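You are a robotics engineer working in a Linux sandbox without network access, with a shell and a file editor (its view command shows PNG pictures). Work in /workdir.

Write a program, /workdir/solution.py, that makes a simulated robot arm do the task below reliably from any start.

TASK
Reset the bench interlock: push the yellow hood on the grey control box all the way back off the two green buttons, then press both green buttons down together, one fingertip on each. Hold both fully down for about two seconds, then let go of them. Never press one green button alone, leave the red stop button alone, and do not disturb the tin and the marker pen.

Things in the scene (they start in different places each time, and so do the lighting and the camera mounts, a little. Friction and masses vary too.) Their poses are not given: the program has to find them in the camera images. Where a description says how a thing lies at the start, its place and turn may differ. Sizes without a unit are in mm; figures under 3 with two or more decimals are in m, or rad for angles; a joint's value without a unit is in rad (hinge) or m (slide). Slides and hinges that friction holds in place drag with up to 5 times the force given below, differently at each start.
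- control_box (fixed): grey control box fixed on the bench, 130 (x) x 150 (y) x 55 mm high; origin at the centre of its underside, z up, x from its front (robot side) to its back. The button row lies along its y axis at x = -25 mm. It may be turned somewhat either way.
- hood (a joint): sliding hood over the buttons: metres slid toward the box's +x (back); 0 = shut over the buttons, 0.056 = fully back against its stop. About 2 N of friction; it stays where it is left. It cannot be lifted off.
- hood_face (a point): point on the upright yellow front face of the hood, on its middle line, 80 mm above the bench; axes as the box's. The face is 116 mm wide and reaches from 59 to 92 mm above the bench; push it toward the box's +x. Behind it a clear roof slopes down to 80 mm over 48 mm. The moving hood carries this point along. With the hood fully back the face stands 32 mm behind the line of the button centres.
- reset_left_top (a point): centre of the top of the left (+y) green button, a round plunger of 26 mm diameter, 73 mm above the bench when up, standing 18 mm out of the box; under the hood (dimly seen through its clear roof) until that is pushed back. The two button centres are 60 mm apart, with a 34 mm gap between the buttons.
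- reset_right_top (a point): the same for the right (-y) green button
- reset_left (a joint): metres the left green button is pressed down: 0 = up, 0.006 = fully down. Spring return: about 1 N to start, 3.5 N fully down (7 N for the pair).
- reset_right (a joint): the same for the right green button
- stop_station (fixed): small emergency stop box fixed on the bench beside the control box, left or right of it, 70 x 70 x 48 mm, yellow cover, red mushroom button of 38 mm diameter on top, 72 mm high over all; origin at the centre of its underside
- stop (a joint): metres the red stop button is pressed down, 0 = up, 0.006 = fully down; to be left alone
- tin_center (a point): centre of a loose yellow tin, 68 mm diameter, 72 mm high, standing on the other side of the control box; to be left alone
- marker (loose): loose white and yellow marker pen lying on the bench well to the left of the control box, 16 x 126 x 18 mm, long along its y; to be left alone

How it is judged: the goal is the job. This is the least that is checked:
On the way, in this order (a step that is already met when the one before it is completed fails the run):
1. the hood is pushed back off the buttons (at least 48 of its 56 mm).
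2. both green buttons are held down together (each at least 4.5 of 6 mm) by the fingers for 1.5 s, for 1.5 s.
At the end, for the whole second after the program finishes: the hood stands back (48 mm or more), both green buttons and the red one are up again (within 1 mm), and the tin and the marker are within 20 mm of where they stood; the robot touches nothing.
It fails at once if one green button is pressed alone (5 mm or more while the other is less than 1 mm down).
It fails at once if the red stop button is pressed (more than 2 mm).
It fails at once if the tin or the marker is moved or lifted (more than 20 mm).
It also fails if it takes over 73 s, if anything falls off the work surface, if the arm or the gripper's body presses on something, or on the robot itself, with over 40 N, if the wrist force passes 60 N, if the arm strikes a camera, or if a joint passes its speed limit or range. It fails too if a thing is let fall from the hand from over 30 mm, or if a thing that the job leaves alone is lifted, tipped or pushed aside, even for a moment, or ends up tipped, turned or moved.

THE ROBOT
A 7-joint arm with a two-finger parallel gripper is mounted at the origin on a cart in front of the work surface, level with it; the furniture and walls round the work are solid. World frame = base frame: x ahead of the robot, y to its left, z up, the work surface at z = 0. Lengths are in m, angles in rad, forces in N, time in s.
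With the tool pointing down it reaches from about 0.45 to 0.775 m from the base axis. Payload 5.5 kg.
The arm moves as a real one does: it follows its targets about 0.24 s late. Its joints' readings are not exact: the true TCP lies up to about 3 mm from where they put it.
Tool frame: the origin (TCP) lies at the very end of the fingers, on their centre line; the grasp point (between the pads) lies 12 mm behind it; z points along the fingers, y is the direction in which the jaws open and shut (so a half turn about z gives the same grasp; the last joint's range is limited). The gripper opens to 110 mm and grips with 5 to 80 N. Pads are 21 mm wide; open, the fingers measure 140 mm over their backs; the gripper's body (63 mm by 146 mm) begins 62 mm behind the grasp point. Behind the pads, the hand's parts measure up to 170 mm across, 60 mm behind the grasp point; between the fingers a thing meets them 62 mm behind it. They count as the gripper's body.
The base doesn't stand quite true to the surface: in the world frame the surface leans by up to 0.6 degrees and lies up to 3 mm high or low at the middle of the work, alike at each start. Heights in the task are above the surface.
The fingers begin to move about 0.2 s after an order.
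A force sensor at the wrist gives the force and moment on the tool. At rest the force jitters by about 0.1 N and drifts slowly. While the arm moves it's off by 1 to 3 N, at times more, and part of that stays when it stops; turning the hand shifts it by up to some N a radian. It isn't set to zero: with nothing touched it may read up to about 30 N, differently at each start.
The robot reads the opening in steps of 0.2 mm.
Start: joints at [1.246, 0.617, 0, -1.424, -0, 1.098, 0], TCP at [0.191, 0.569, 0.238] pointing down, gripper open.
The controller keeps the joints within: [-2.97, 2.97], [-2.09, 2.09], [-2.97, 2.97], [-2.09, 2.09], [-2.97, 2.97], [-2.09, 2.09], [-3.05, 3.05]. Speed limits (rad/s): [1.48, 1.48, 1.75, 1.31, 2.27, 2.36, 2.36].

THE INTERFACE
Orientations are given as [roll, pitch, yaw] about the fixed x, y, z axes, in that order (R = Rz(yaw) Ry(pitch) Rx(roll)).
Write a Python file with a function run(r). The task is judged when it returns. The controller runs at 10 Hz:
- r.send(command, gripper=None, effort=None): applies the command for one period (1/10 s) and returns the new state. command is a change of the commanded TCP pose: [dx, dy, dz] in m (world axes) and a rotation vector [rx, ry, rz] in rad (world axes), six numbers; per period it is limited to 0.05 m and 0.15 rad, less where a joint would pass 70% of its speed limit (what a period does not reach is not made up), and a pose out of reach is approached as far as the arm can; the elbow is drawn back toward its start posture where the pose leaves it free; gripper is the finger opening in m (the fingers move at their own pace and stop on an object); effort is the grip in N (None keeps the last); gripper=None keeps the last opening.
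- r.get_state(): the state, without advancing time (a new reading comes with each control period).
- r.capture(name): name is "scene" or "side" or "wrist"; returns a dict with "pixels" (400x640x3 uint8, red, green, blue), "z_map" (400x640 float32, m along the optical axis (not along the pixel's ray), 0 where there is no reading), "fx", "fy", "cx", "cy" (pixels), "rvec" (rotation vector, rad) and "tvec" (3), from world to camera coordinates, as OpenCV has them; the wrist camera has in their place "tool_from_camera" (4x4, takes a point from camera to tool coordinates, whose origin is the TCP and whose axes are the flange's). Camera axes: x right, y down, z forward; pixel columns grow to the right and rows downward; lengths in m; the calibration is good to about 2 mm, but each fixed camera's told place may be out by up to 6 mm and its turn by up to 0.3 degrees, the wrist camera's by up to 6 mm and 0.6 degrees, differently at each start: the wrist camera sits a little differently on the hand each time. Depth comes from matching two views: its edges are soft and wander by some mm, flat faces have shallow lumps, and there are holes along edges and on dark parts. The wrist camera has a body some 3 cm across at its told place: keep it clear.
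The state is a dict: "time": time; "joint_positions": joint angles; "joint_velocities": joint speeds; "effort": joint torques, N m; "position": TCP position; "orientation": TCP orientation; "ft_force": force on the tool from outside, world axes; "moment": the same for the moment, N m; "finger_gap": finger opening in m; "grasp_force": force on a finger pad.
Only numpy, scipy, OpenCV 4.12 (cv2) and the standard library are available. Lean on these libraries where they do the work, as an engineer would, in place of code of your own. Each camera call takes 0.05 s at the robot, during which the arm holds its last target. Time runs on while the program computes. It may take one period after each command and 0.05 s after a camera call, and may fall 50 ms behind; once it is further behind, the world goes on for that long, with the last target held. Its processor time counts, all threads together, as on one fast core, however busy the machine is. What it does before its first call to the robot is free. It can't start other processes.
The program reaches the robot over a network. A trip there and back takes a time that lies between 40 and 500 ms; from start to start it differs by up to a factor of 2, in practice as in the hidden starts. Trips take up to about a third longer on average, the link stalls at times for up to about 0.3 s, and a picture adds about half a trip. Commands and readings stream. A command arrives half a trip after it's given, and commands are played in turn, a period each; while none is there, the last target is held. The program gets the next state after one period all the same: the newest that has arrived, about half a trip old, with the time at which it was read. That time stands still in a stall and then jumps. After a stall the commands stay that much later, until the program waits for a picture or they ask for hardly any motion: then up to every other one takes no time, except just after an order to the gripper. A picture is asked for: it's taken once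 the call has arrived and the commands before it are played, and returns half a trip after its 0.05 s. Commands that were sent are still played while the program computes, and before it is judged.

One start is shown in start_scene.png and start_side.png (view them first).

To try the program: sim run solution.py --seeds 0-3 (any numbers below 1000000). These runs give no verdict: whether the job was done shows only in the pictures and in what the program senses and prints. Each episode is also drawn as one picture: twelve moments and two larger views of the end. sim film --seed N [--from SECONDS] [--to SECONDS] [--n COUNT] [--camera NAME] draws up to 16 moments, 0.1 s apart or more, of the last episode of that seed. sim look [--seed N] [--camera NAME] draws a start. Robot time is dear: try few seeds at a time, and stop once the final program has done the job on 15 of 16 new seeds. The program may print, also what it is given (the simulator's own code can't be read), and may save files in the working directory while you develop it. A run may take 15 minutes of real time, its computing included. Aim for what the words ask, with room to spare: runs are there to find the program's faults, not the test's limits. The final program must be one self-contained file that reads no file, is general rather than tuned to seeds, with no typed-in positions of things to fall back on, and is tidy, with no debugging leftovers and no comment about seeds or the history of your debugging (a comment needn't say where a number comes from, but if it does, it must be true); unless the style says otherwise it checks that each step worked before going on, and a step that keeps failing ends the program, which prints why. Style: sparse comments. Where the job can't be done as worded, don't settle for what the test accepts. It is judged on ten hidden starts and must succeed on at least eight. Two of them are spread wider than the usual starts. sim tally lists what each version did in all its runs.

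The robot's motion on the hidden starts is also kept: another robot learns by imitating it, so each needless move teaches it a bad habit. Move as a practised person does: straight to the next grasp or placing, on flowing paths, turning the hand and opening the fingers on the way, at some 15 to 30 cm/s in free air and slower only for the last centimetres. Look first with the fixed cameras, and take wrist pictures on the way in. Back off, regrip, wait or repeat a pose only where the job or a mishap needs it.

View /workdir/start_scene.png

View /workdir/start_side.png

```bash
cd /workdir; ls -la; sim --help; sim run --help; sim look --help; python3 -V; nproc
```

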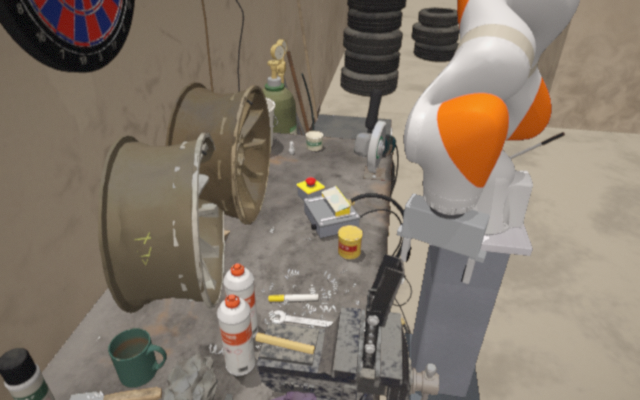

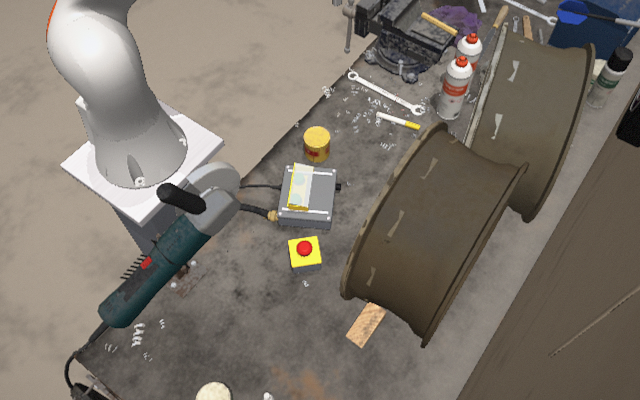

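```text
total 736
drwxr-xr-x  3 agent agent   4096 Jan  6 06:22 .
drwxr-xr-x 23 root  root    4096 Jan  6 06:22 ..
drwxr-xr-x  2 agent agent   4096 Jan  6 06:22 pics
-rw-r--r--  1 agent agent 335615 Jan  1  1970 start_scene.png
-rw-r--r--  1 agent agent 402579 Jan  1  1970 start_side.png
usage: sim [-h] {run,look,film,tally} ...

positional arguments:
  {run,look,film,tally}

options:
  -h, --help            show this help message and exit
usage: sim run [-h] [--seeds SEEDS] [--film] program

positional arguments:
  program

options:
  -h, --help     show this help message and exit
  --seeds SEEDS
  --film
usage: sim look [-h] [--seed SEED] [--camera CAMERA]

options:
  -h, --help       show this help message and exit
  --seed SEED
  --camera CAMERA
Python 3.13.15
4
```

```bash
cd /workdir; mkdir -p data; cat > grab.py <<'E'
import pickle, time, numpy as np
def run(r):
    d={n:r.capture(n) for n in ("scene","side","wrist")}
    d['state']=r.get_state()
    print(d['state'])
    for n in ("scene","side","wrist"):
        print(n,{k:np.round(v,4).tolist() for k,v in d[n].items() if k not in('pixels','z_map')})
    pickle.dump(d,open('data/g%d.pkl'%time.time_ns(),'wb'))
E
sim run grab.py --seeds 0-3; ls data pics; sim look --seed 1 --camera wrist
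```

```text
seed 0: ran (2.22 s)
  peaks (forces smoothed over 0.04 s; joint_speed as a share of its limit): {'wrist_N': 0.03, 'joint_speed': 0.0}
  printed:
    {'time': 0.8417, 'joint_positions': array([ 1.24600699e+00,  6.17292989e-01, -1.11390344e-06, -1.42441111e+00,
            5.28293700e-07,  1.09829331e+00,  1.00521619e-05]), 'joint_velocities': array([-3.76134862e-04, -7.41857722e-04,  5.91174385e-05,  9.72298440e-05,
           -1.48577445e-03,  1.66114619e-05, -4.04097942e-04]), 'effort': array([-2.05982384e-01, -6.02232679e+01, -5.46330251e-01,  2.46388983e+01,
           -6.64982202e-01, -1.84768788e-03, -1.36019440e-02]), 'position': array([0.19147345, 0.56865291, 0.23751049]), 'orientation': array([-3.14159250e+00,  1.59524906e-03, -1.89559686e+00]), 'ft_force': array([  4.12715502,   7.6389565 , -12.97858461]), 'moment': array([ 0.33738556, -0.03596075,  0.08217711]), 'grasp_force': 0.0, 'finger_gap': 0.11050499999999999}
    scene {'fx': 450.9582, 'fy': 450.9582, 'cx': 316.4389, 'cy': 195.2919, 'rvec': [0.1568, -2.6962, 1.4545], 'tvec': [0.4907, 0.0233, 1.4799]}
    side {'fx': 556.6908, 'fy': 556.6908, 'cx': 324.7367, 'cy': 196.9505, 'rvec': [2.4675, 0.8211, -0.2535], 'tvec': [-0.4631, -0.1232, 1.4854]}
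    wrist {'fx': 412.5211, 'fy': 412.5211, 'cx': 317.9089, 'cy': 199.5476, 'tool_from_camera': [[0.0007, 0.9598, 0.2807, -0.0709], [-1.0, 0.0003, 0.0014, 0.0048], [0.0013, -0.2807, 0.9598, -0.1374], [0.0, 0.0, 0.0, 1.0]]}
seed 1: ran (2.58 s)
  peaks (forces smoothed over 0.04 s; joint_speed as a share of its limit): {'wrist_N': 0.03, 'joint_speed': 0.0}
  printed:
    {'time': 1.1583, 'joint_positions': array([ 1.24601288e+00,  6.17272547e-01, -8.92735511e-06, -1.42438743e+00,
            1.50000623e-05,  1.09828034e+00,  1.99341751e-06]), 'joint_velocities': array([-5.17041616e-04, -6.03020386e-05, -1.10015766e-03, -3.70327271e-04,
            7.28100428e-05,  1.23647609e-03, -8.01922111e-04]), 'effort': array([-2.08733099e-01, -6.02538303e+01, -6.00946083e-01,  2.46791604e+01,
           -6.37532468e-01,  2.29556508e-02,  4.03168810e-03]), 'position': array([0.19147627, 0.5686701 , 0.23753121]), 'orientation': array([ 3.14158445e+00,  1.65233538e-03, -1.89559586e+00]), 'ft_force': array([ 0.93631974, -7.43561748, -3.27253322]), 'moment': array([-0.00668106, -0.03837879,  0.08927404]), 'grasp_force': 0.0, 'finger_gap': 0.11050499999999999}
    scene {'fx': 450.9582, 'fy': 450.9582, 'cx': 316.4389, 'cy': 195.2919, 'rvec': [0.2214, -2.6942, 1.4411], 'tvec': [0.5442, 0.0222, 1.4822]}
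    side {'fx': 556.6908, 'fy': 556.6908, 'cx': 324.7367, 'cy': 196.9505, 'rvec': [2.468, 0.8731, -0.2546], 'tvec': [-0.4524, -0.1571, 1.5136]}
    wrist {'fx': 412.5211, 'fy': 412.5211, 'cx': 317.9089, 'cy': 199.5476, 'tool_from_camera': [[0.0007, 0.9598, 0.2807, -0.0709], [-1.0, 0.0003, 0.0014, 0.0048], [0.0013, -0.2807, 0.9598, -0.1373], [0.0, 0.0, 0.0, 1.0]]}
seed 2: ran (2.36 s)
  peaks (forces smoothed over 0.04 s; joint_speed as a share of its limit): {'wrist_N': 0.03, 'joint_speed': 0.0}
  printed:
    {'time': 0.9167, 'joint_positions': array([ 1.24602157e+00,  6.17300764e-01, -2.16137548e-05, -1.42437369e+00,
           -2.96462801e-05,  1.09832572e+00, -9.01502842e-06]), 'joint_velocities': array([-2.91528419e-04,  3.07363500e-04,  7.96656953e-04,  5.08798766e-04,
           -9.00591985e-05,  1.53286979e-04,  4.52844631e-04]), 'effort': array([-1.96448228e-01, -6.02326742e+01, -5.74195988e-01,  2.46506255e+01,
           -6.71826628e-01,  4.52129844e-02, -1.67829453e-02]), 'position': array([0.19148558, 0.56865649, 0.23751916]), 'orientation': array([-3.14155371e+00,  1.59247835e-03, -1.89556618e+00]), 'ft_force': array([ -0.3500937 ,  -3.02897509, -11.15791314]), 'moment': array([-0.04016114, -0.15922424,  0.02879233]), 'grasp_force': 0.0, 'finger_gap': 0.11050499999999999}
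    scene {'fx': 450.9582, 'fy': 450.9582, 'cx': 316.4389, 'cy': 195.2919, 'rvec': [0.2193, -2.7024, 1.4446], 'tvec': [0.5079, 0.0352, 1.4774]}
    side {'fx': 556.6908, 'fy': 556.6908, 'cx': 324.7367, 'cy': 196.9505, 'rvec': [2.4631, 0.8021, -0.2435], 'tvec': [-0.5014, -0.108, 1.503]}
    wrist {'fx': 412.5211, 'fy': 412.5211, 'cx': 317.9089, 'cy': 199.5476, 'tool_from_camera': [[0.0007, 0.9598, 0.2807, -0.0709], [-1.0, 0.0003, 0.0014, 0.0048], [0.0013, -0.2807, 0.9598, -0.1373], [0.0, 0.0, 0.0, 1.0]]}
seed 3: ran (2.2 s)
  peaks (forces smoothed over 0.04 s; joint_speed as a share of its limit): {'wrist_N': 0.03, 'joint_speed': 0.0}
  printed:
    {'time': 0.825, 'joint_positions': array([ 1.24601438e+00,  6.17302669e-01,  6.69616346e-05, -1.42437419e+00,
            1.75977806e-05,  1.09829091e+00,  6.58367816e-06]), 'joint_velocities': array([ 0.0004845 ,  0.00015906,  0.00111496, -0.0008114 , -0.00058875,
           -0.0004425 ,  0.00026486]), 'effort': array([-2.33089630e-01, -6.02061946e+01, -5.78793752e-01,  2.46592089e+01,
           -6.08210118e-01,  5.07723821e-02,  2.01694620e-02]), 'position': array([0.19143435, 0.56868366, 0.23751786]), 'orientation': array([ 3.14153820e+00,  1.62489271e-03, -1.89553833e+00]), 'ft_force': array([3.58701597, 0.04362398, 0.43008856]), 'moment': array([ 0.00328605, -0.05675584,  0.0282651 ]), 'grasp_force': 0.0, 'finger_gap': 0.11050499999999999}
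    scene {'fx': 450.9582, 'fy': 450.9582, 'cx': 316.4389, 'cy': 195.2919, 'rvec': [0.2385, -2.7037, 1.4584], 'tvec': [0.5147, 0.0508, 1.4893]}
    side {'fx': 556.6908, 'fy': 556.6908, 'cx': 324.7367, 'cy': 196.9505, 'rvec': [2.4687, 0.826, -0.2199], 'tvec': [-0.4925, -0.133, 1.4877]}
    wrist {'fx': 412.5211, 'fy': 412.5211, 'cx': 317.9089, 'cy': 199.5476, 'tool_from_camera': [[0.0007, 0.9598, 0.2807, -0.0709], [-1.0, 0.0003, 0.0014, 0.0048], [0.0013, -0.2807, 0.9598, -0.1374], [0.0, 0.0, 0.0, 1.0]]}
4 run
data:
g1799216573291087217.pkl
g1799216573336544099.pkl
g1799216573344860675.pkl
g1799216573508614522.pkl

pics:
picture: /workdir/pics/look_1.png
```

```bash
cd /workdir; cat > viz.py <<'E'
import pickle,glob,cv2,numpy as np
from scipy.spatial.transform import Rotation as Ro
def cloud(c,st=None):
    z=c['z_map'];v,u=np.indices(z.shape)
    P=np.stack([(u-c['cx'])/c['fx']*z,(v-c['cy'])/c['fy']*z,z],-1)
    if 'rvec' in c:
        R=Ro.from_rotvec(np.ravel(c['rvec'])).as_matrix(); return (P-np.ravel(c['tvec']))@R
    T=np.array(c['tool_from_camera']);R=Ro.from_euler('xyz',st['orientation']).as_matrix()
    return (P@T[:3,:3].T+T[:3,3])@R.T+st['position']
if __name__=='__main__':
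  rows=[];hm=[]
  for f in sorted(glob.glob('data/g*.pkl')):
    d=pickle.load(open(f,'rb'));row=[]
    for n in('scene','side'):
        c=d[n];P=cloud(c)
        R=Ro.from_rotvec(np.ravel(c['rvec'])).as_matrix();print(n,-R.T@np.ravel(c['tvec']))
        p=R@[.6,0,.05]+np.ravel(c['tvec']);u,v=int(p[0]/p[2]*c['fx']+c['cx']),int(p[1]/p[2]*c['fy']+c['cy'])
        s=np.s_[v-60:v+60,u-70:u+70]
        row.append(cv2.resize(c['pixels'][s][...,::-1],None,fx=3,fy=3,interpolation=cv2.INTER_CUBIC))
        h=cv2.applyColorMap(np.clip((P[...,2]+.01)/.12*255,0,255).astype('u1'),cv2.COLORMAP_TURBO);h[c['z_map']==0]=0
        row.append(cv2.resize(h[s],None,fx=3,fy=3,interpolation=cv2.INTER_NEAREST))
    rows.append(np.hstack(row))
    H=np.full((800,550),-1.)
    for n in('scene','side','wrist'):
        P=cloud(d[n],d['state'])[d[n]['z_map']>0]
        i=((1.1-P[:,0])/.002).astype(int);j=((.9-P[:,1])/.002).astype(int);k=(i>=0)&(i<550)&(j>=0)&(j<800)&(P[:,2]<.45)
        np.maximum.at(H,(j[k],i[k]),P[k,2])
    H=cv2.dilate(H.T.copy(),np.ones((2,2)));h=cv2.applyColorMap(np.clip((H+.01)/.4*255,0,255).astype('u1'),cv2.COLORMAP_TURBO);h[H<-.05]=0
    for x in np.arange(0,1.1,.1):cv2.line(h,(0,int((1.1-x)/.002)),(800,int((1.1-x)/.002)),(128,128,128));cv2.putText(h,'%.1f'%x,(0,int((1.1-x)/.002)),0,.4,(255,255,255))
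    for y in np.arange(-.6,.9,.1):cv2.line(h,(int((.9-y)/.002),0),(int((.9-y)/.002),550),(128,128,128));cv2.putText(h,'%.1f'%y,(int((.9-y)/.002),12),0,.4,(255,255,255))
    hm.append(h)
  cv2.imwrite('pics/crops.png',np.vstack(rows));cv2.imwrite('pics/hm.png',np.vstack([np.hstack(hm[:2]),np.hstack(hm[2:4])]))
E
python3 viz.py
```

View /workdir/pics/crops.png

View /workdir/pics/hm.png

View /workdir/pics/look_1.png

```text
scene [0.32506392 1.28609717 0.8518364 ]
side [ 0.92057939 -0.43072447  1.2002033 ]
scene [0.31549784 1.27443275 0.84756972]
side [ 0.94363683 -0.42827672  1.20344272]
scene [0.32013638 1.27475632 0.83896412]
side [ 0.92091938 -0.42816557  1.18522301]
scene [0.33631569 1.29313383 0.84163404]
side [ 0.93857289 -0.4232376   1.20838507]
```

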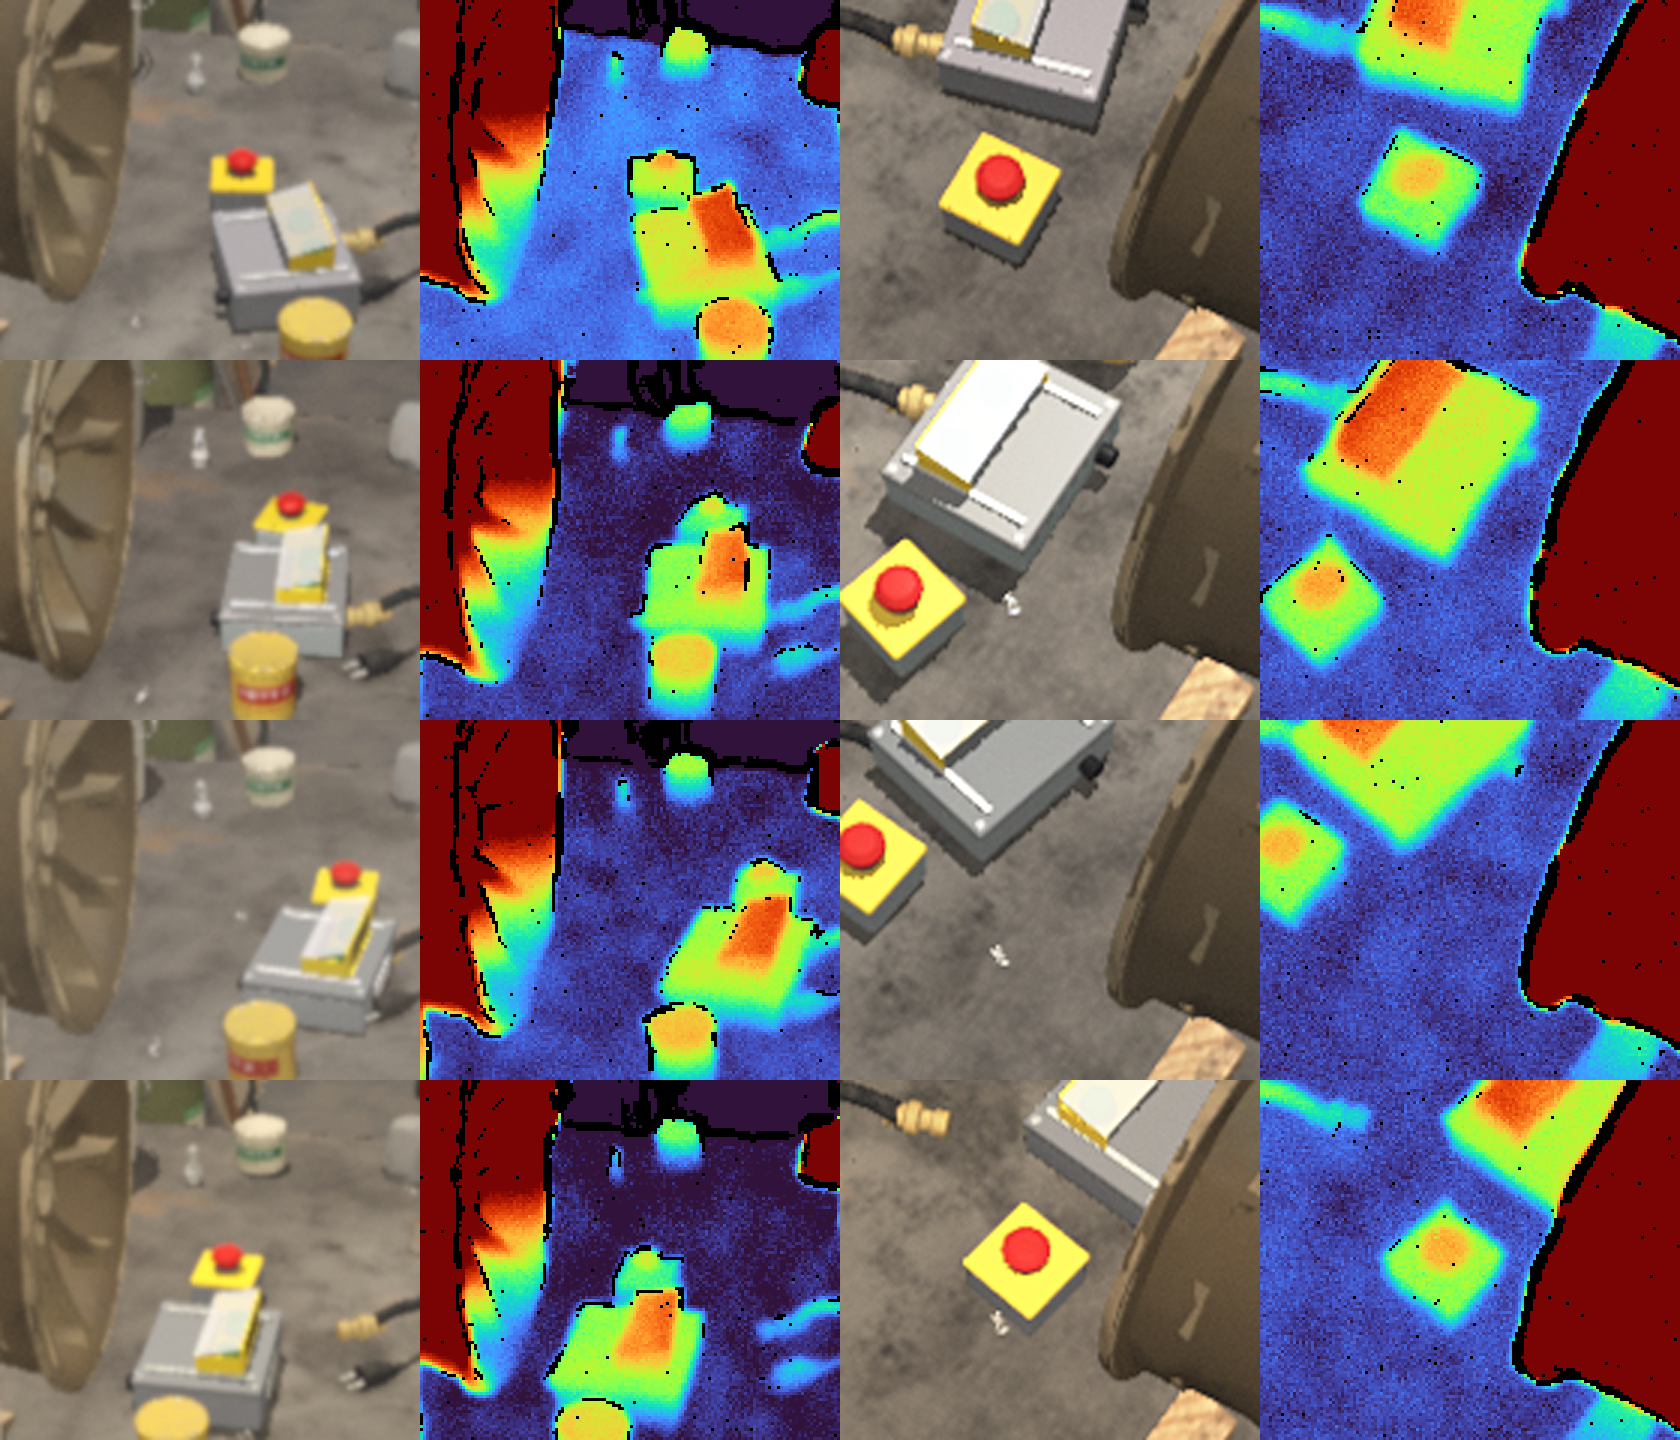

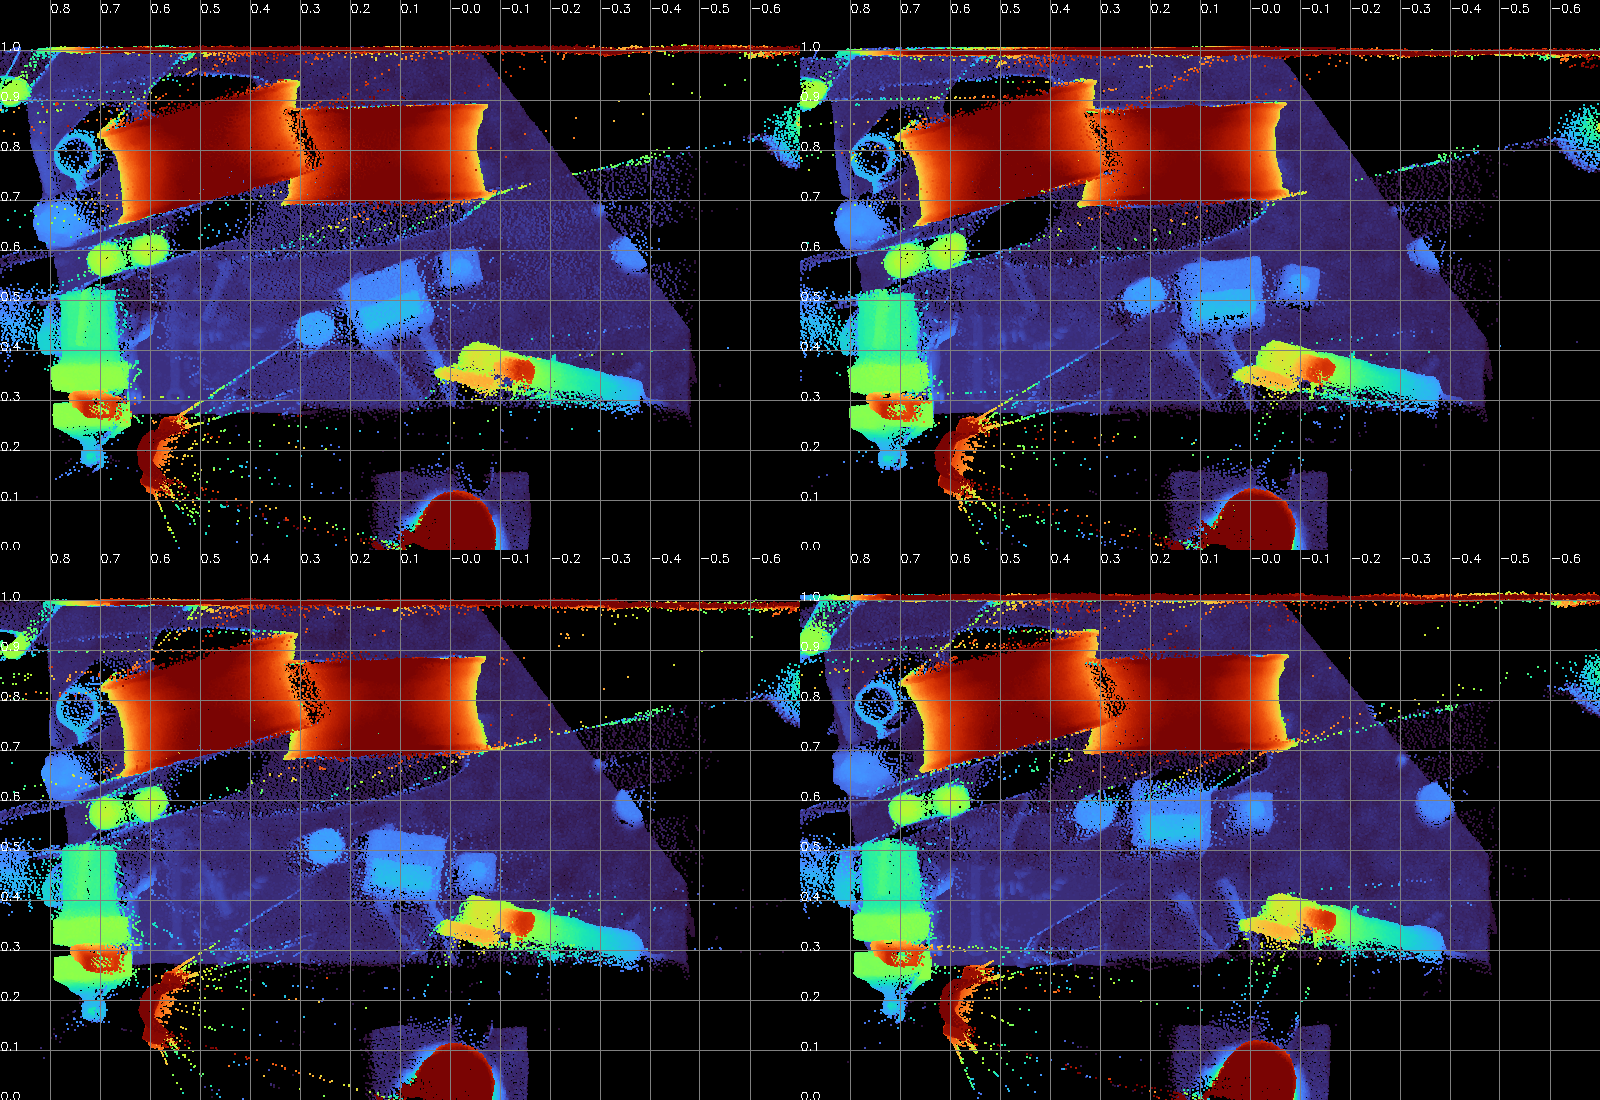

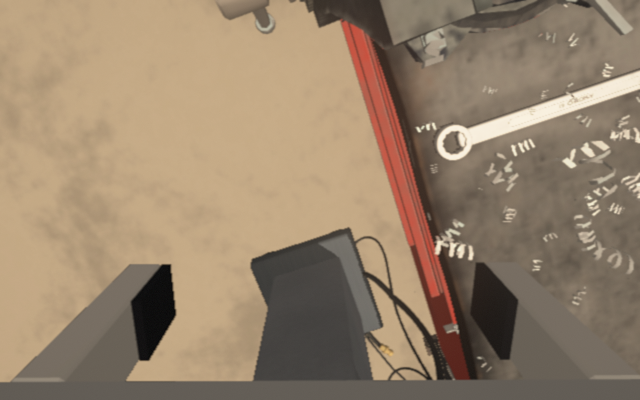

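```bash
cd /workdir; sed -i '/print/d;/for n in ("scene","side","wrist"):$/d' grab.py; cat grab.py; sim run grab.py --seeds 4-15 | grep -c ran; cat > v2.py <<'E'
from viz import *
fs=sorted(glob.glob('data/g*.pkl'))
hm=[]
for f in fs:
    d=pickle.load(open(f,'rb'))
    H=np.full((250,300),-1.)
    for n in('scene','side'):
        P=cloud(d[n],d['state'])[d[n]['z_map']>0]
        i=((.75-P[:,0])/.002).astype(int);j=((.42-P[:,1])/.002).astype(int);k=(i>=0)&(i<250)&(j>=0)&(j<300)&(P[:,2]<.45)
        np.maximum.at(H,(i[k],j[k]),P[k,2])
    H=cv2.dilate(H,np.ones((2,2)));h=cv2.applyColorMap(np.clip((H+.01)/.3*255,0,255).astype('u1'),cv2.COLORMAP_TURBO);h[H<-.05]=0
    for x in np.arange(.3,.8,.1):cv2.line(h,(0,int((.75-x)/.002)),(800,int((.75-x)/.002)),(128,128,128))
    for y in np.arange(-.1,.5,.1):cv2.line(h,(int((.42-y)/.002),0),(int((.42-y)/.002),550),(128,128,128))
    hm.append(cv2.resize(h,None,fx=1.4,fy=1.4))
cv2.imwrite('pics/hm.png',np.vstack([np.hstack(hm[i:i+4]) for i in range(0,16,4)]))
ims=[]
for f in fs[:4]:
    c=pickle.load(open(f,'rb'))['wrist']
    z=cv2.applyColorMap(np.clip((c['z_map']-.05)/.15*255,0,255).astype('u1'),cv2.COLORMAP_TURBO);z[c['z_map']==0]=0
    ims.append(np.hstack([c['pixels'][...,::-1],z])[200:])
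cv2.imwrite('pics/w.png',np.vstack(ims))
E
python3 v2.py
```

View /workdir/pics/hm.png

View /workdir/pics/w.png

```text
import pickle, time, numpy as np
def run(r):
    d={n:r.capture(n) for n in ("scene","side","wrist")}
    d['state']=r.get_state()
    pickle.dump(d,open('data/g%d.pkl'%time.time_ns(),'wb'))
12
```

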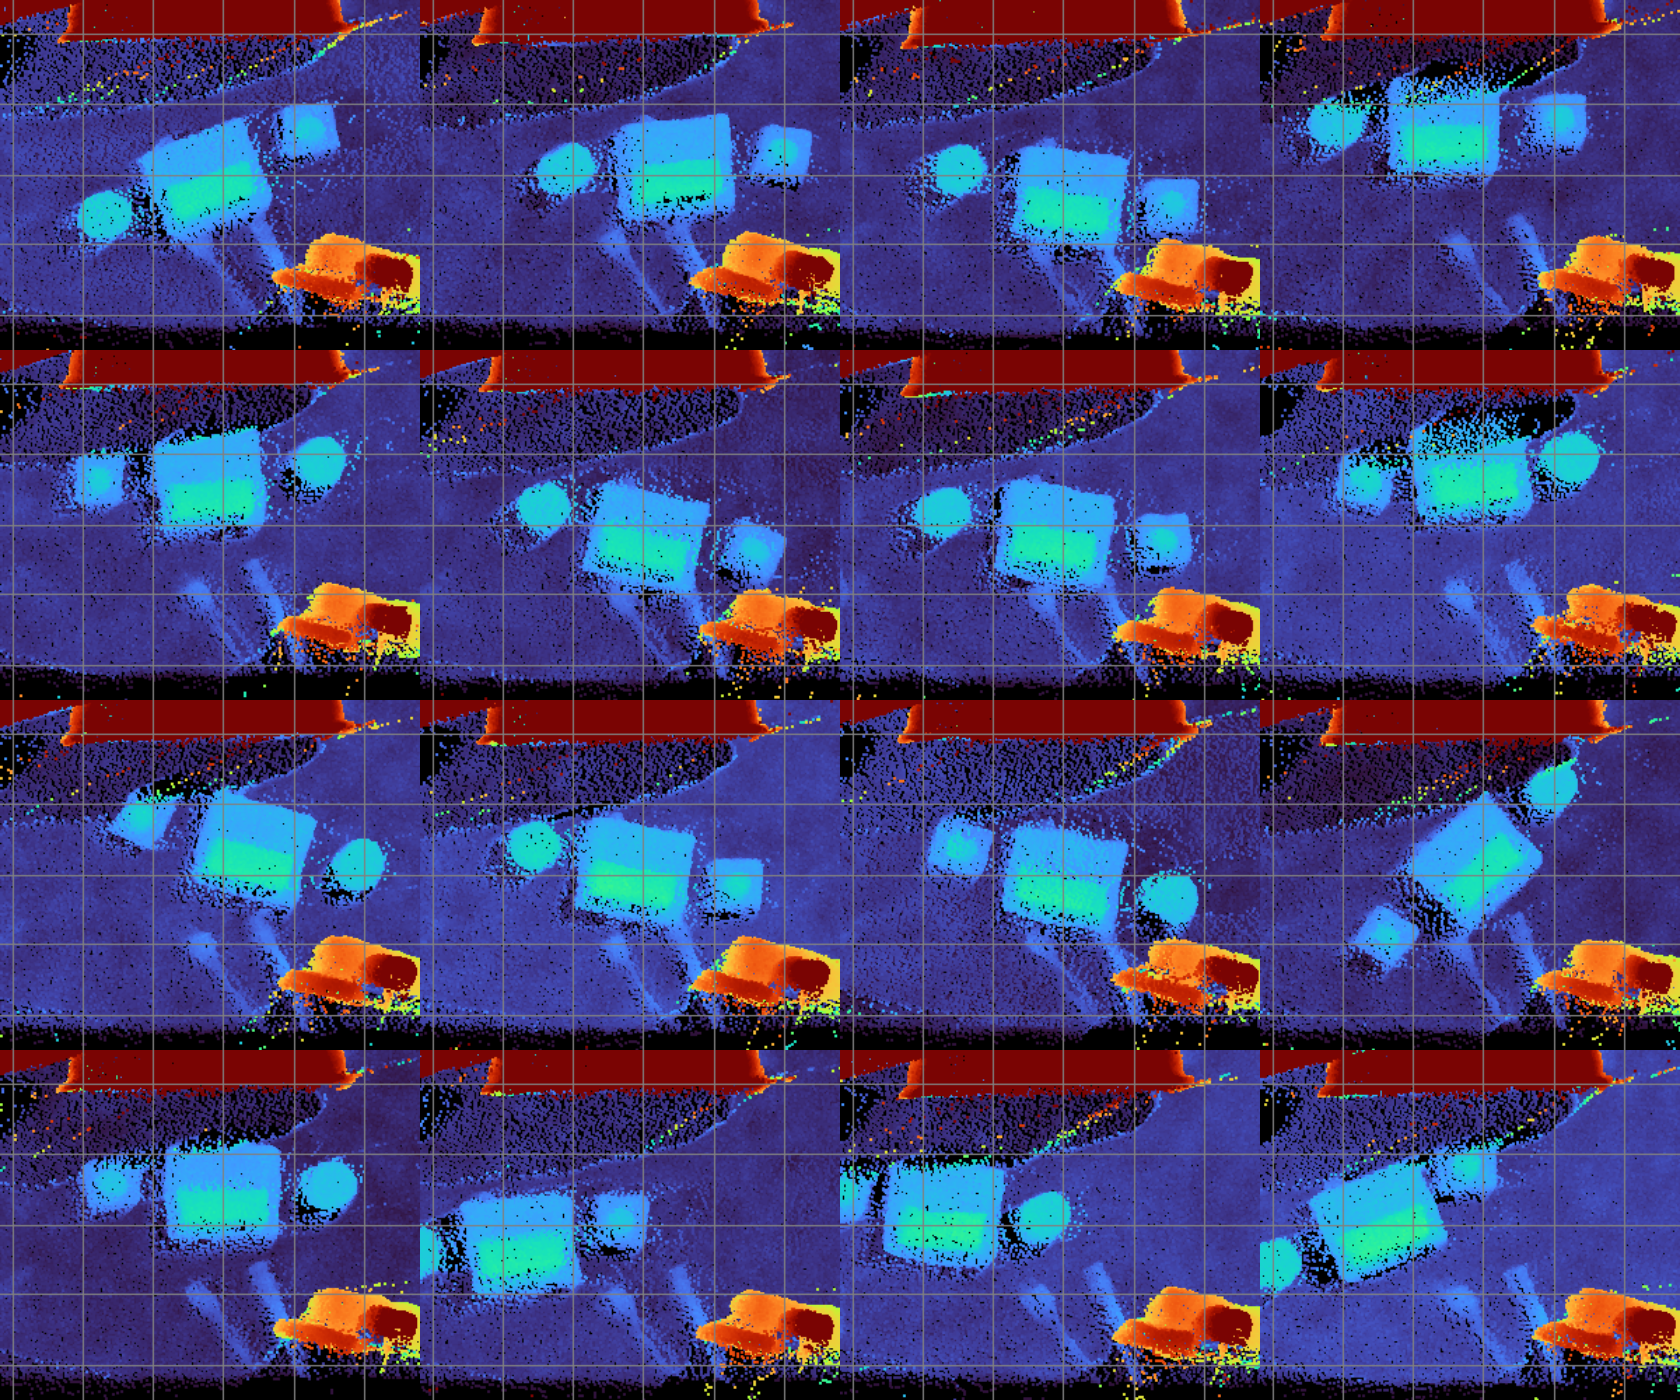

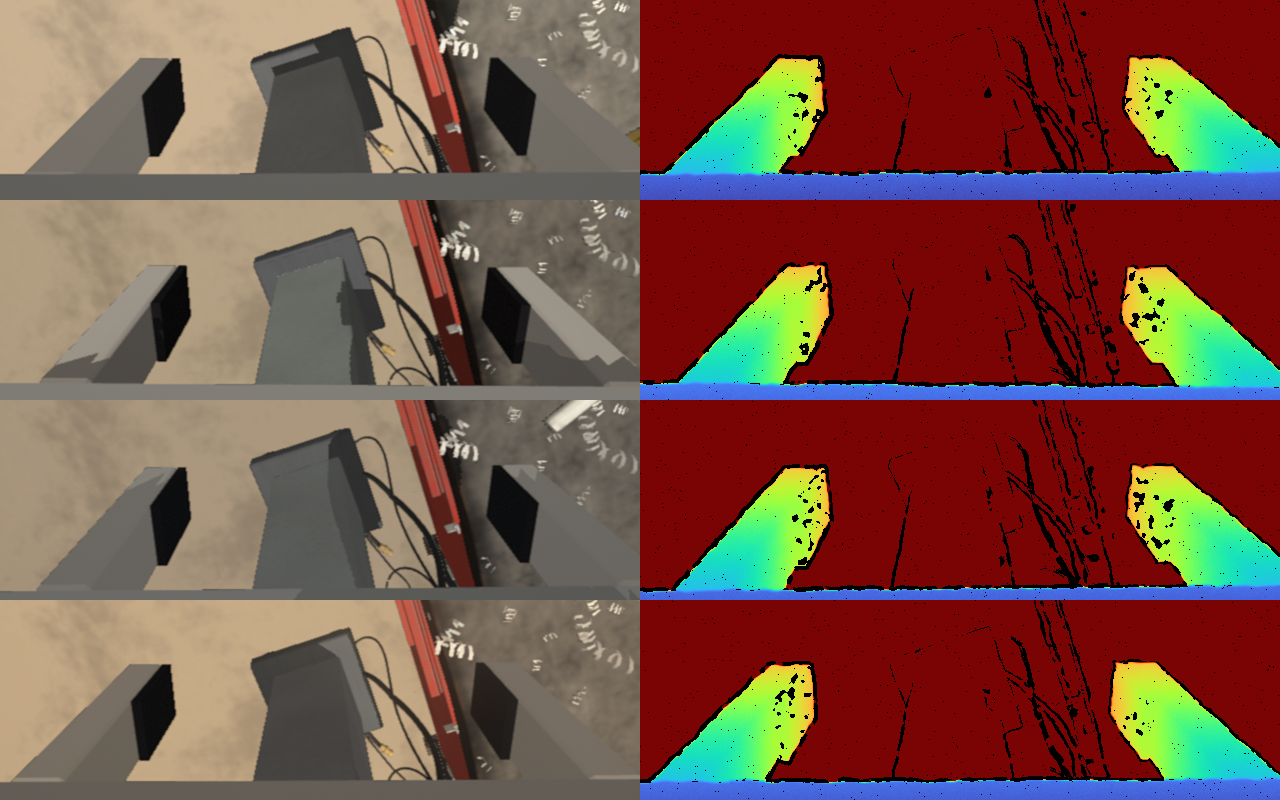

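```bash
cd /workdir; cat > v3.py <<'E'
from viz import *
fs=sorted(glob.glob('data/g*.pkl'))
ims=[]
st=dict(orientation=[0,0,0],position=np.zeros(3))
for n,f in enumerate(fs):
    c=pickle.load(open(f,'rb'))['wrist']
    P=cloud(c,st)[(c['z_map']>0)&(c['z_map']<.2)]*1000
    if n<3:
        row=[]
        for a,b in((1,2),(0,2),(1,0)):
            im=np.full((500,640 if a==1 else 320),255,'u1')
            u=(P[:,a]*4+im.shape[1]/2).astype(int);v=(P[:,b]*4+400).astype(int);k=(u>=0)&(u<im.shape[1])&(v>=0)&(v<500)
            np.subtract.at(h:=im.astype(int),(v[k],u[k]),60);im=h.clip(0,255).astype('u1')
            im[::40]=200;im[:,::40]=200;im[400]=100;im[:,im.shape[1]//2]=100
            row.append(im)
        ims.append(np.hstack(row))
    o=[]
    for s in(1,-1):
        F=P[(P[:,1]*s>40)&(P[:,2]>-50)]
        fr=F[(F[:,1]*s>60)&(F[:,1]*s<66)&(F[:,2]<-8)]
        x0=np.median(fr[:,0])
        inn=F[(F[:,0]>x0+4)&(F[:,0]<x0+15)&(F[:,2]<-8)&(F[:,2]>-22)&(F[:,1]*s<63)]
        ff=F[abs(F[:,0]-x0)<1]
        o+=[x0,np.median(inn[:,1]),np.percentile(ff[:,2],99),np.percentile(ff[:,1]*s,99)]
    B=P[(abs(P[:,1])<25)]
    print(np.round(o,1),np.round(np.median(B,0),1),np.round(np.percentile(B[:,2],[5,95]),1))
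cv2.imwrite('pics/w.png',np.vstack(ims))
E
python3 v3.py
```

View /workdir/pics/w.png

```text
[-10.6  54.1  -5.8  67.5 -10.5 -56.1  -4.9  69.7] [-24.2  -0.5 -83. ] [-85.6 -77.5]
[ -6.1  53.3  -2.1  66.9  -5.4 -56.4  -2.2  70.3] [-19.2   0.5 -78.7] [-80.4 -70.4]
[ -6.9  52.3  -5.6  65.7  -2.9 -57.7   4.1  77. ] [-20.6  -1.9 -80.6] [-82.  -64.4]
[ -3.8  58.3   3.8  76.2  -7.9 -51.9  -3.4  65.6] [-21.5  -2.7 -80.5] [-82.7  63.9]
[-10.1  52.5  -8.1  65.8  -6.3 -57.4   3.   76.8] [-23.8  -1.1 -83.7] [-85.5 -73.3]
[-11.   54.4   1.2  67.7 -11.7 -56.1   1.5  69.8] [-25.   -0.3 -80.7] [-86.2 -73.6]
[-10.   55.8  -5.5  69.4 -10.7 -53.8  -5.2  67.4] [-24.1  -0.7 -82.6] [-85.5 -76.3]
[-14.6  52.7  -0.6  66.3 -13.  -57.2   1.7  72.6] [-27.9   0.2 -83.6] [-89.3 -76. ]
[ -5.4  52.6  -1.1  66.5  -2.9 -57.4   4.7  74.3] [-19.    0.7 -77.9] [-80.  -72.3]
[ -4.   57.9   7.3  74.4  -6.9 -52.1  -0.2  65.7] [-20.3  -1.6 -78.2] [-81.3  40.5]
[ -9.2  56.2  -4.8  69.6  -8.6 -53.4  -4.8  67.1] [-22.5  -0.  -81.6] [-83.8 -71.7]
[-10.   52.   -4.6  65.4  -5.4 -58.2   4.3  77.6] [-23.3  -0.3 -82.1] [-84.6 -77.3]
[ -7.6  52.9  -4.8  66.3  -3.5 -57.4   6.3  76.5] [-20.9   0.2 -80.5] [-82.2 -74.6]
[-12.5  54.7  -7.1  68.1 -12.  -55.4  -5.8  69.1] [-25.8  -0.5 -84.6] [-87.3 -79.2]
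[ -6.6  59.7   2.2  79.3 -11.2 -50.4  -6.6  64.2] [-25.3  -2.1 -84.1] [-86.8  60.2]
[-10.   51.2  -5.5  64.9  -4.8 -58.9   3.4  79.4] [-23.2  -0.  -82.7] [-84.7 -77.5]
```

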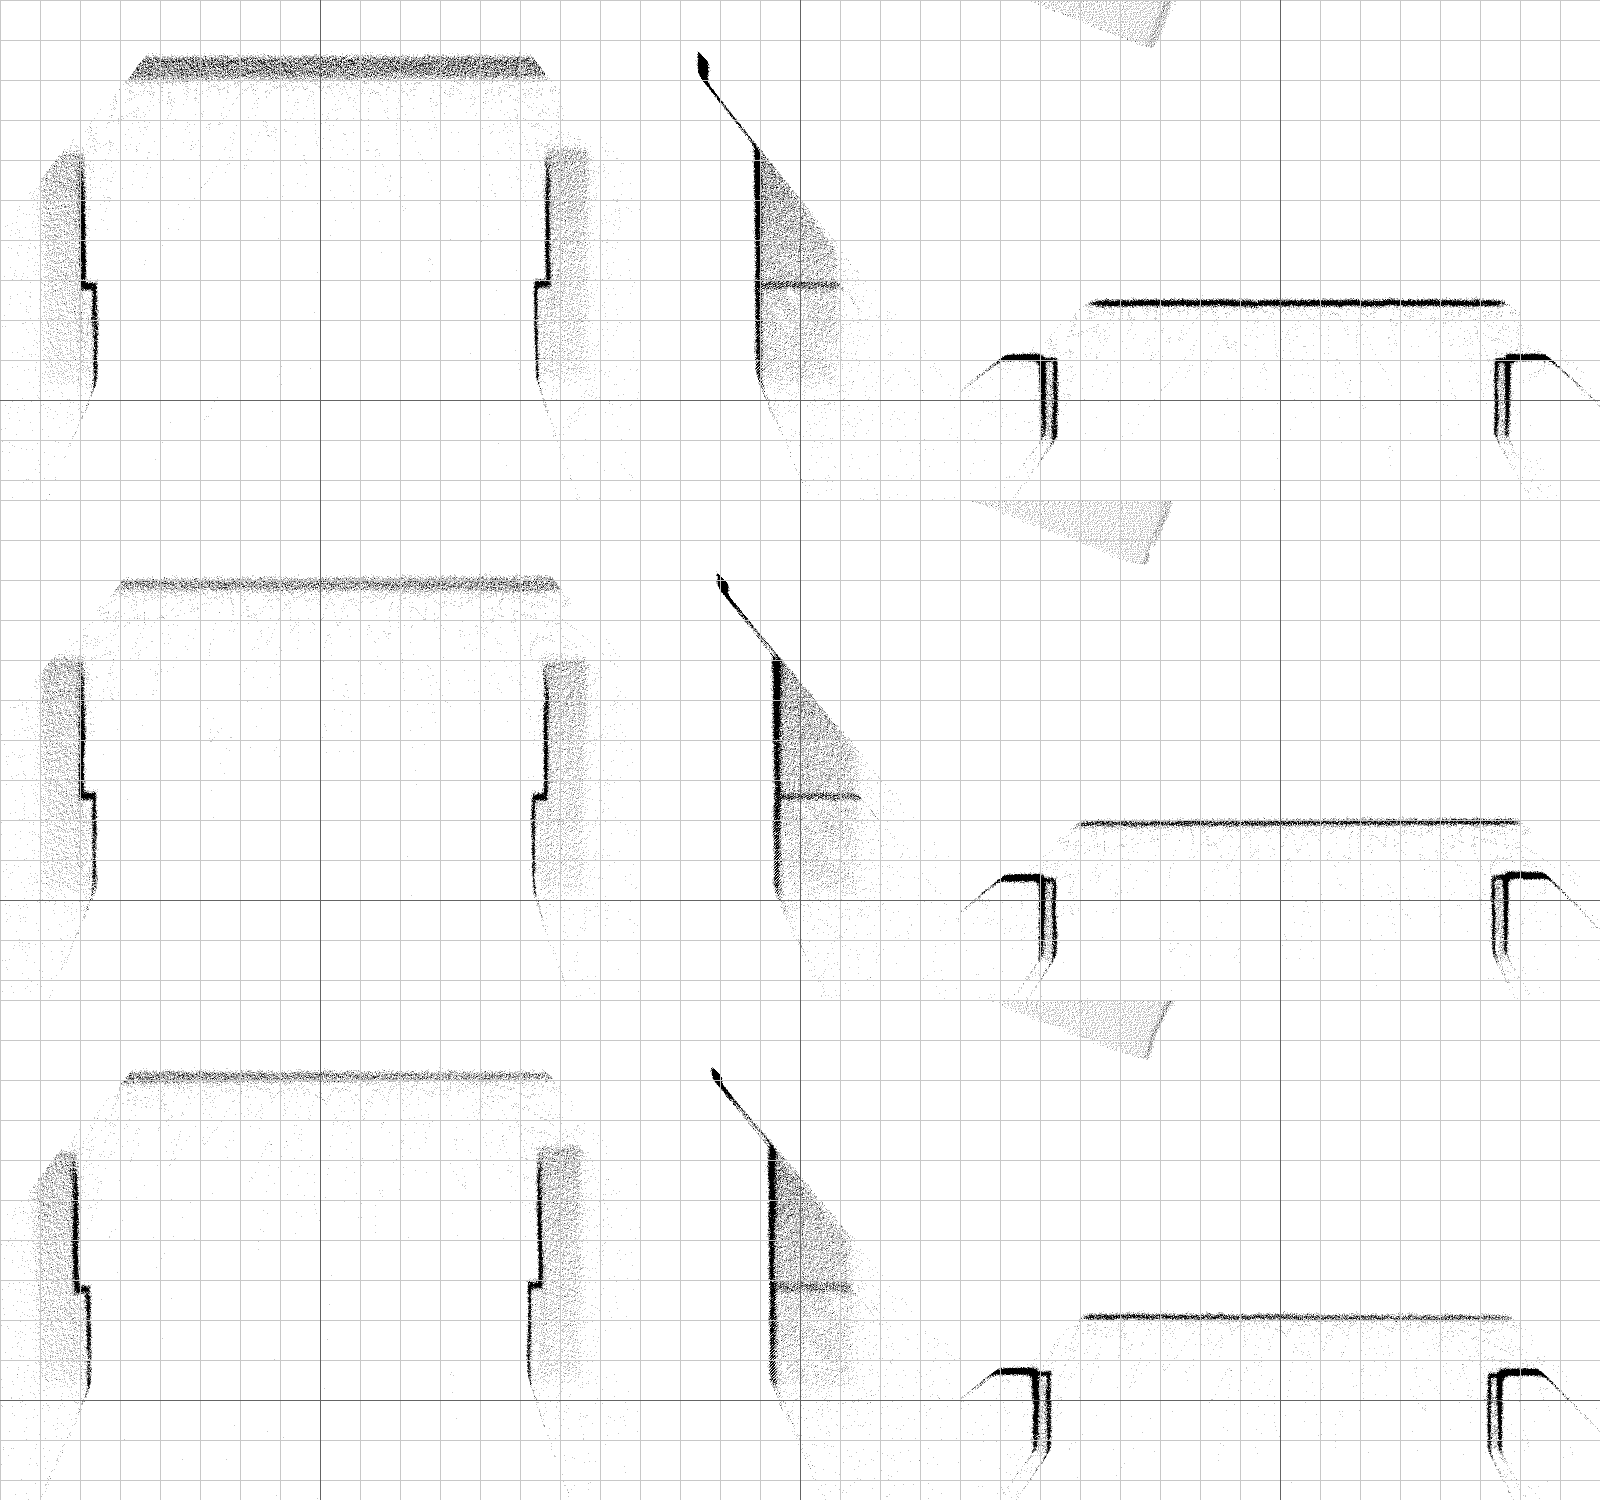

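```bash
cd /workdir; cat > v4.py <<'E'
from viz import *
fs=sorted(glob.glob('data/g*.pkl'))
st=dict(orientation=[0,0,0],position=np.zeros(3))
out=[]
for n,f in enumerate(fs):
    c=pickle.load(open(f,'rb'))['wrist']
    P=cloud(c,st)[(c['z_map']>0)&(c['z_map']<.2)]*1000
    F=P[(abs(P[:,0])<20)&(abs(P[:,1])<80)&(P[:,2]>-55)&(P[:,2]<8)]
    x0=np.percentile(F[:,0],25)
    x0=np.median(F[abs(F[:,0]-x0)<1.5,0])
    inn=F[(F[:,0]>x0+4)&(F[:,0]<x0+16)]
    pad=inn[(inn[:,2]>-18)&(inn[:,2]<-8)]
    l,r=np.median(pad[pad[:,1]>0,1]),np.median(pad[pad[:,1]<0,1])
    y0=(l+r)/2
    e=abs(inn[:,1]-y0)-(l-r)/2
    sh=np.median(e[inn[:,2]<-38])
    led=inn[(e>1)&(e<2.1)&(inn[:,2]>-36)&(inn[:,2]<-16)]
    z0=np.median(led[:,2])
    # colour silhouette of the tip
    T=np.array(c['tool_from_camera']);g=c['pixels'].astype(float).mean(2);tips=[]
    for y in (l+1.5,r-1.5):
        zz=np.arange(z0+12,z0+36,.05);Q=np.c_[np.full_like(zz,x0),np.full_like(zz,y),zz]/1000
        q=(Q-T[:3,3])@T[:3,:3];from scipy.ndimage import map_coordinates as mc
        p=mc(g,[q[:,1]/q[:,2]*c['fy']+c['cy'],q[:,0]/q[:,2]*c['fx']+c['cx']],order=1)
        tips.append(zz[np.argmax(p>(p[:50].mean()+p[-50:].mean())/2)]-z0)
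    out.append([x0,y0,z0,l-r,sh,len(led),np.std(led[:,2]),*tips]);print(np.round(out[-1],2))
print(np.mean(out,0).round(2),np.std(out,0).round(2))
E
python3 v4.py
```

```text
[-10.41  -0.97 -28.86 110.24   2.93 263.     1.44  25.25  25.7 ]
[ -5.67  -1.54 -25.94 109.83   3.04 223.     0.81  26.7   24.85]
[ -6.88  -2.76 -28.05 109.89   2.99 204.     1.42  24.55  26.25]
[ -7.62   3.24 -27.21 110.32   2.9  234.     0.65  24.65  32.6 ]
[-10.07  -2.56 -30.98 110.19   2.84 265.     1.05  24.8   25.8 ]
[-11.18  -0.84 -21.74 110.25   2.79 244.     2.78  24.4   26.3 ]
[-10.14   1.06 -28.15 109.55   3.07 225.     1.33  24.3   25.8 ]
[-14.19  -2.21 -23.91 110.01   2.83 189.     3.13  25.85  24.8 ]
[ -5.23  -2.44 -24.44 110.06   3.02 211.     1.73  26.1   25.1 ]
[ -6.68   2.93 -23.7  110.03   2.98 221.     1.12  24.8   31.9 ]
[ -8.74   1.41 -28.1  109.66   3.08 248.     0.91  26.45  24.9 ]
[ -9.94  -3.03 -28.17 110.12   2.87 240.     1.7   25.7   26.1 ]
[ -7.37  -2.26 -27.3  110.25   2.97 216.     1.02  25.25  25.9 ]
[-12.03  -0.35 -30.06 110.     3.03 235.     0.97  25.35  25.2 ]
[-11.19   4.6  -30.15 110.11   2.94 267.     0.81  24.95  25.05]
[ -9.81  -3.82 -29.12 110.01   2.94 266.     1.02  26.05  25.4 ]
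[ -9.2   -0.6  -27.24 110.03   2.95 234.44   1.37  25.32  26.35] [ 2.38  2.45  2.54  0.21  0.08 22.9   0.67  0.72  2.28]
```

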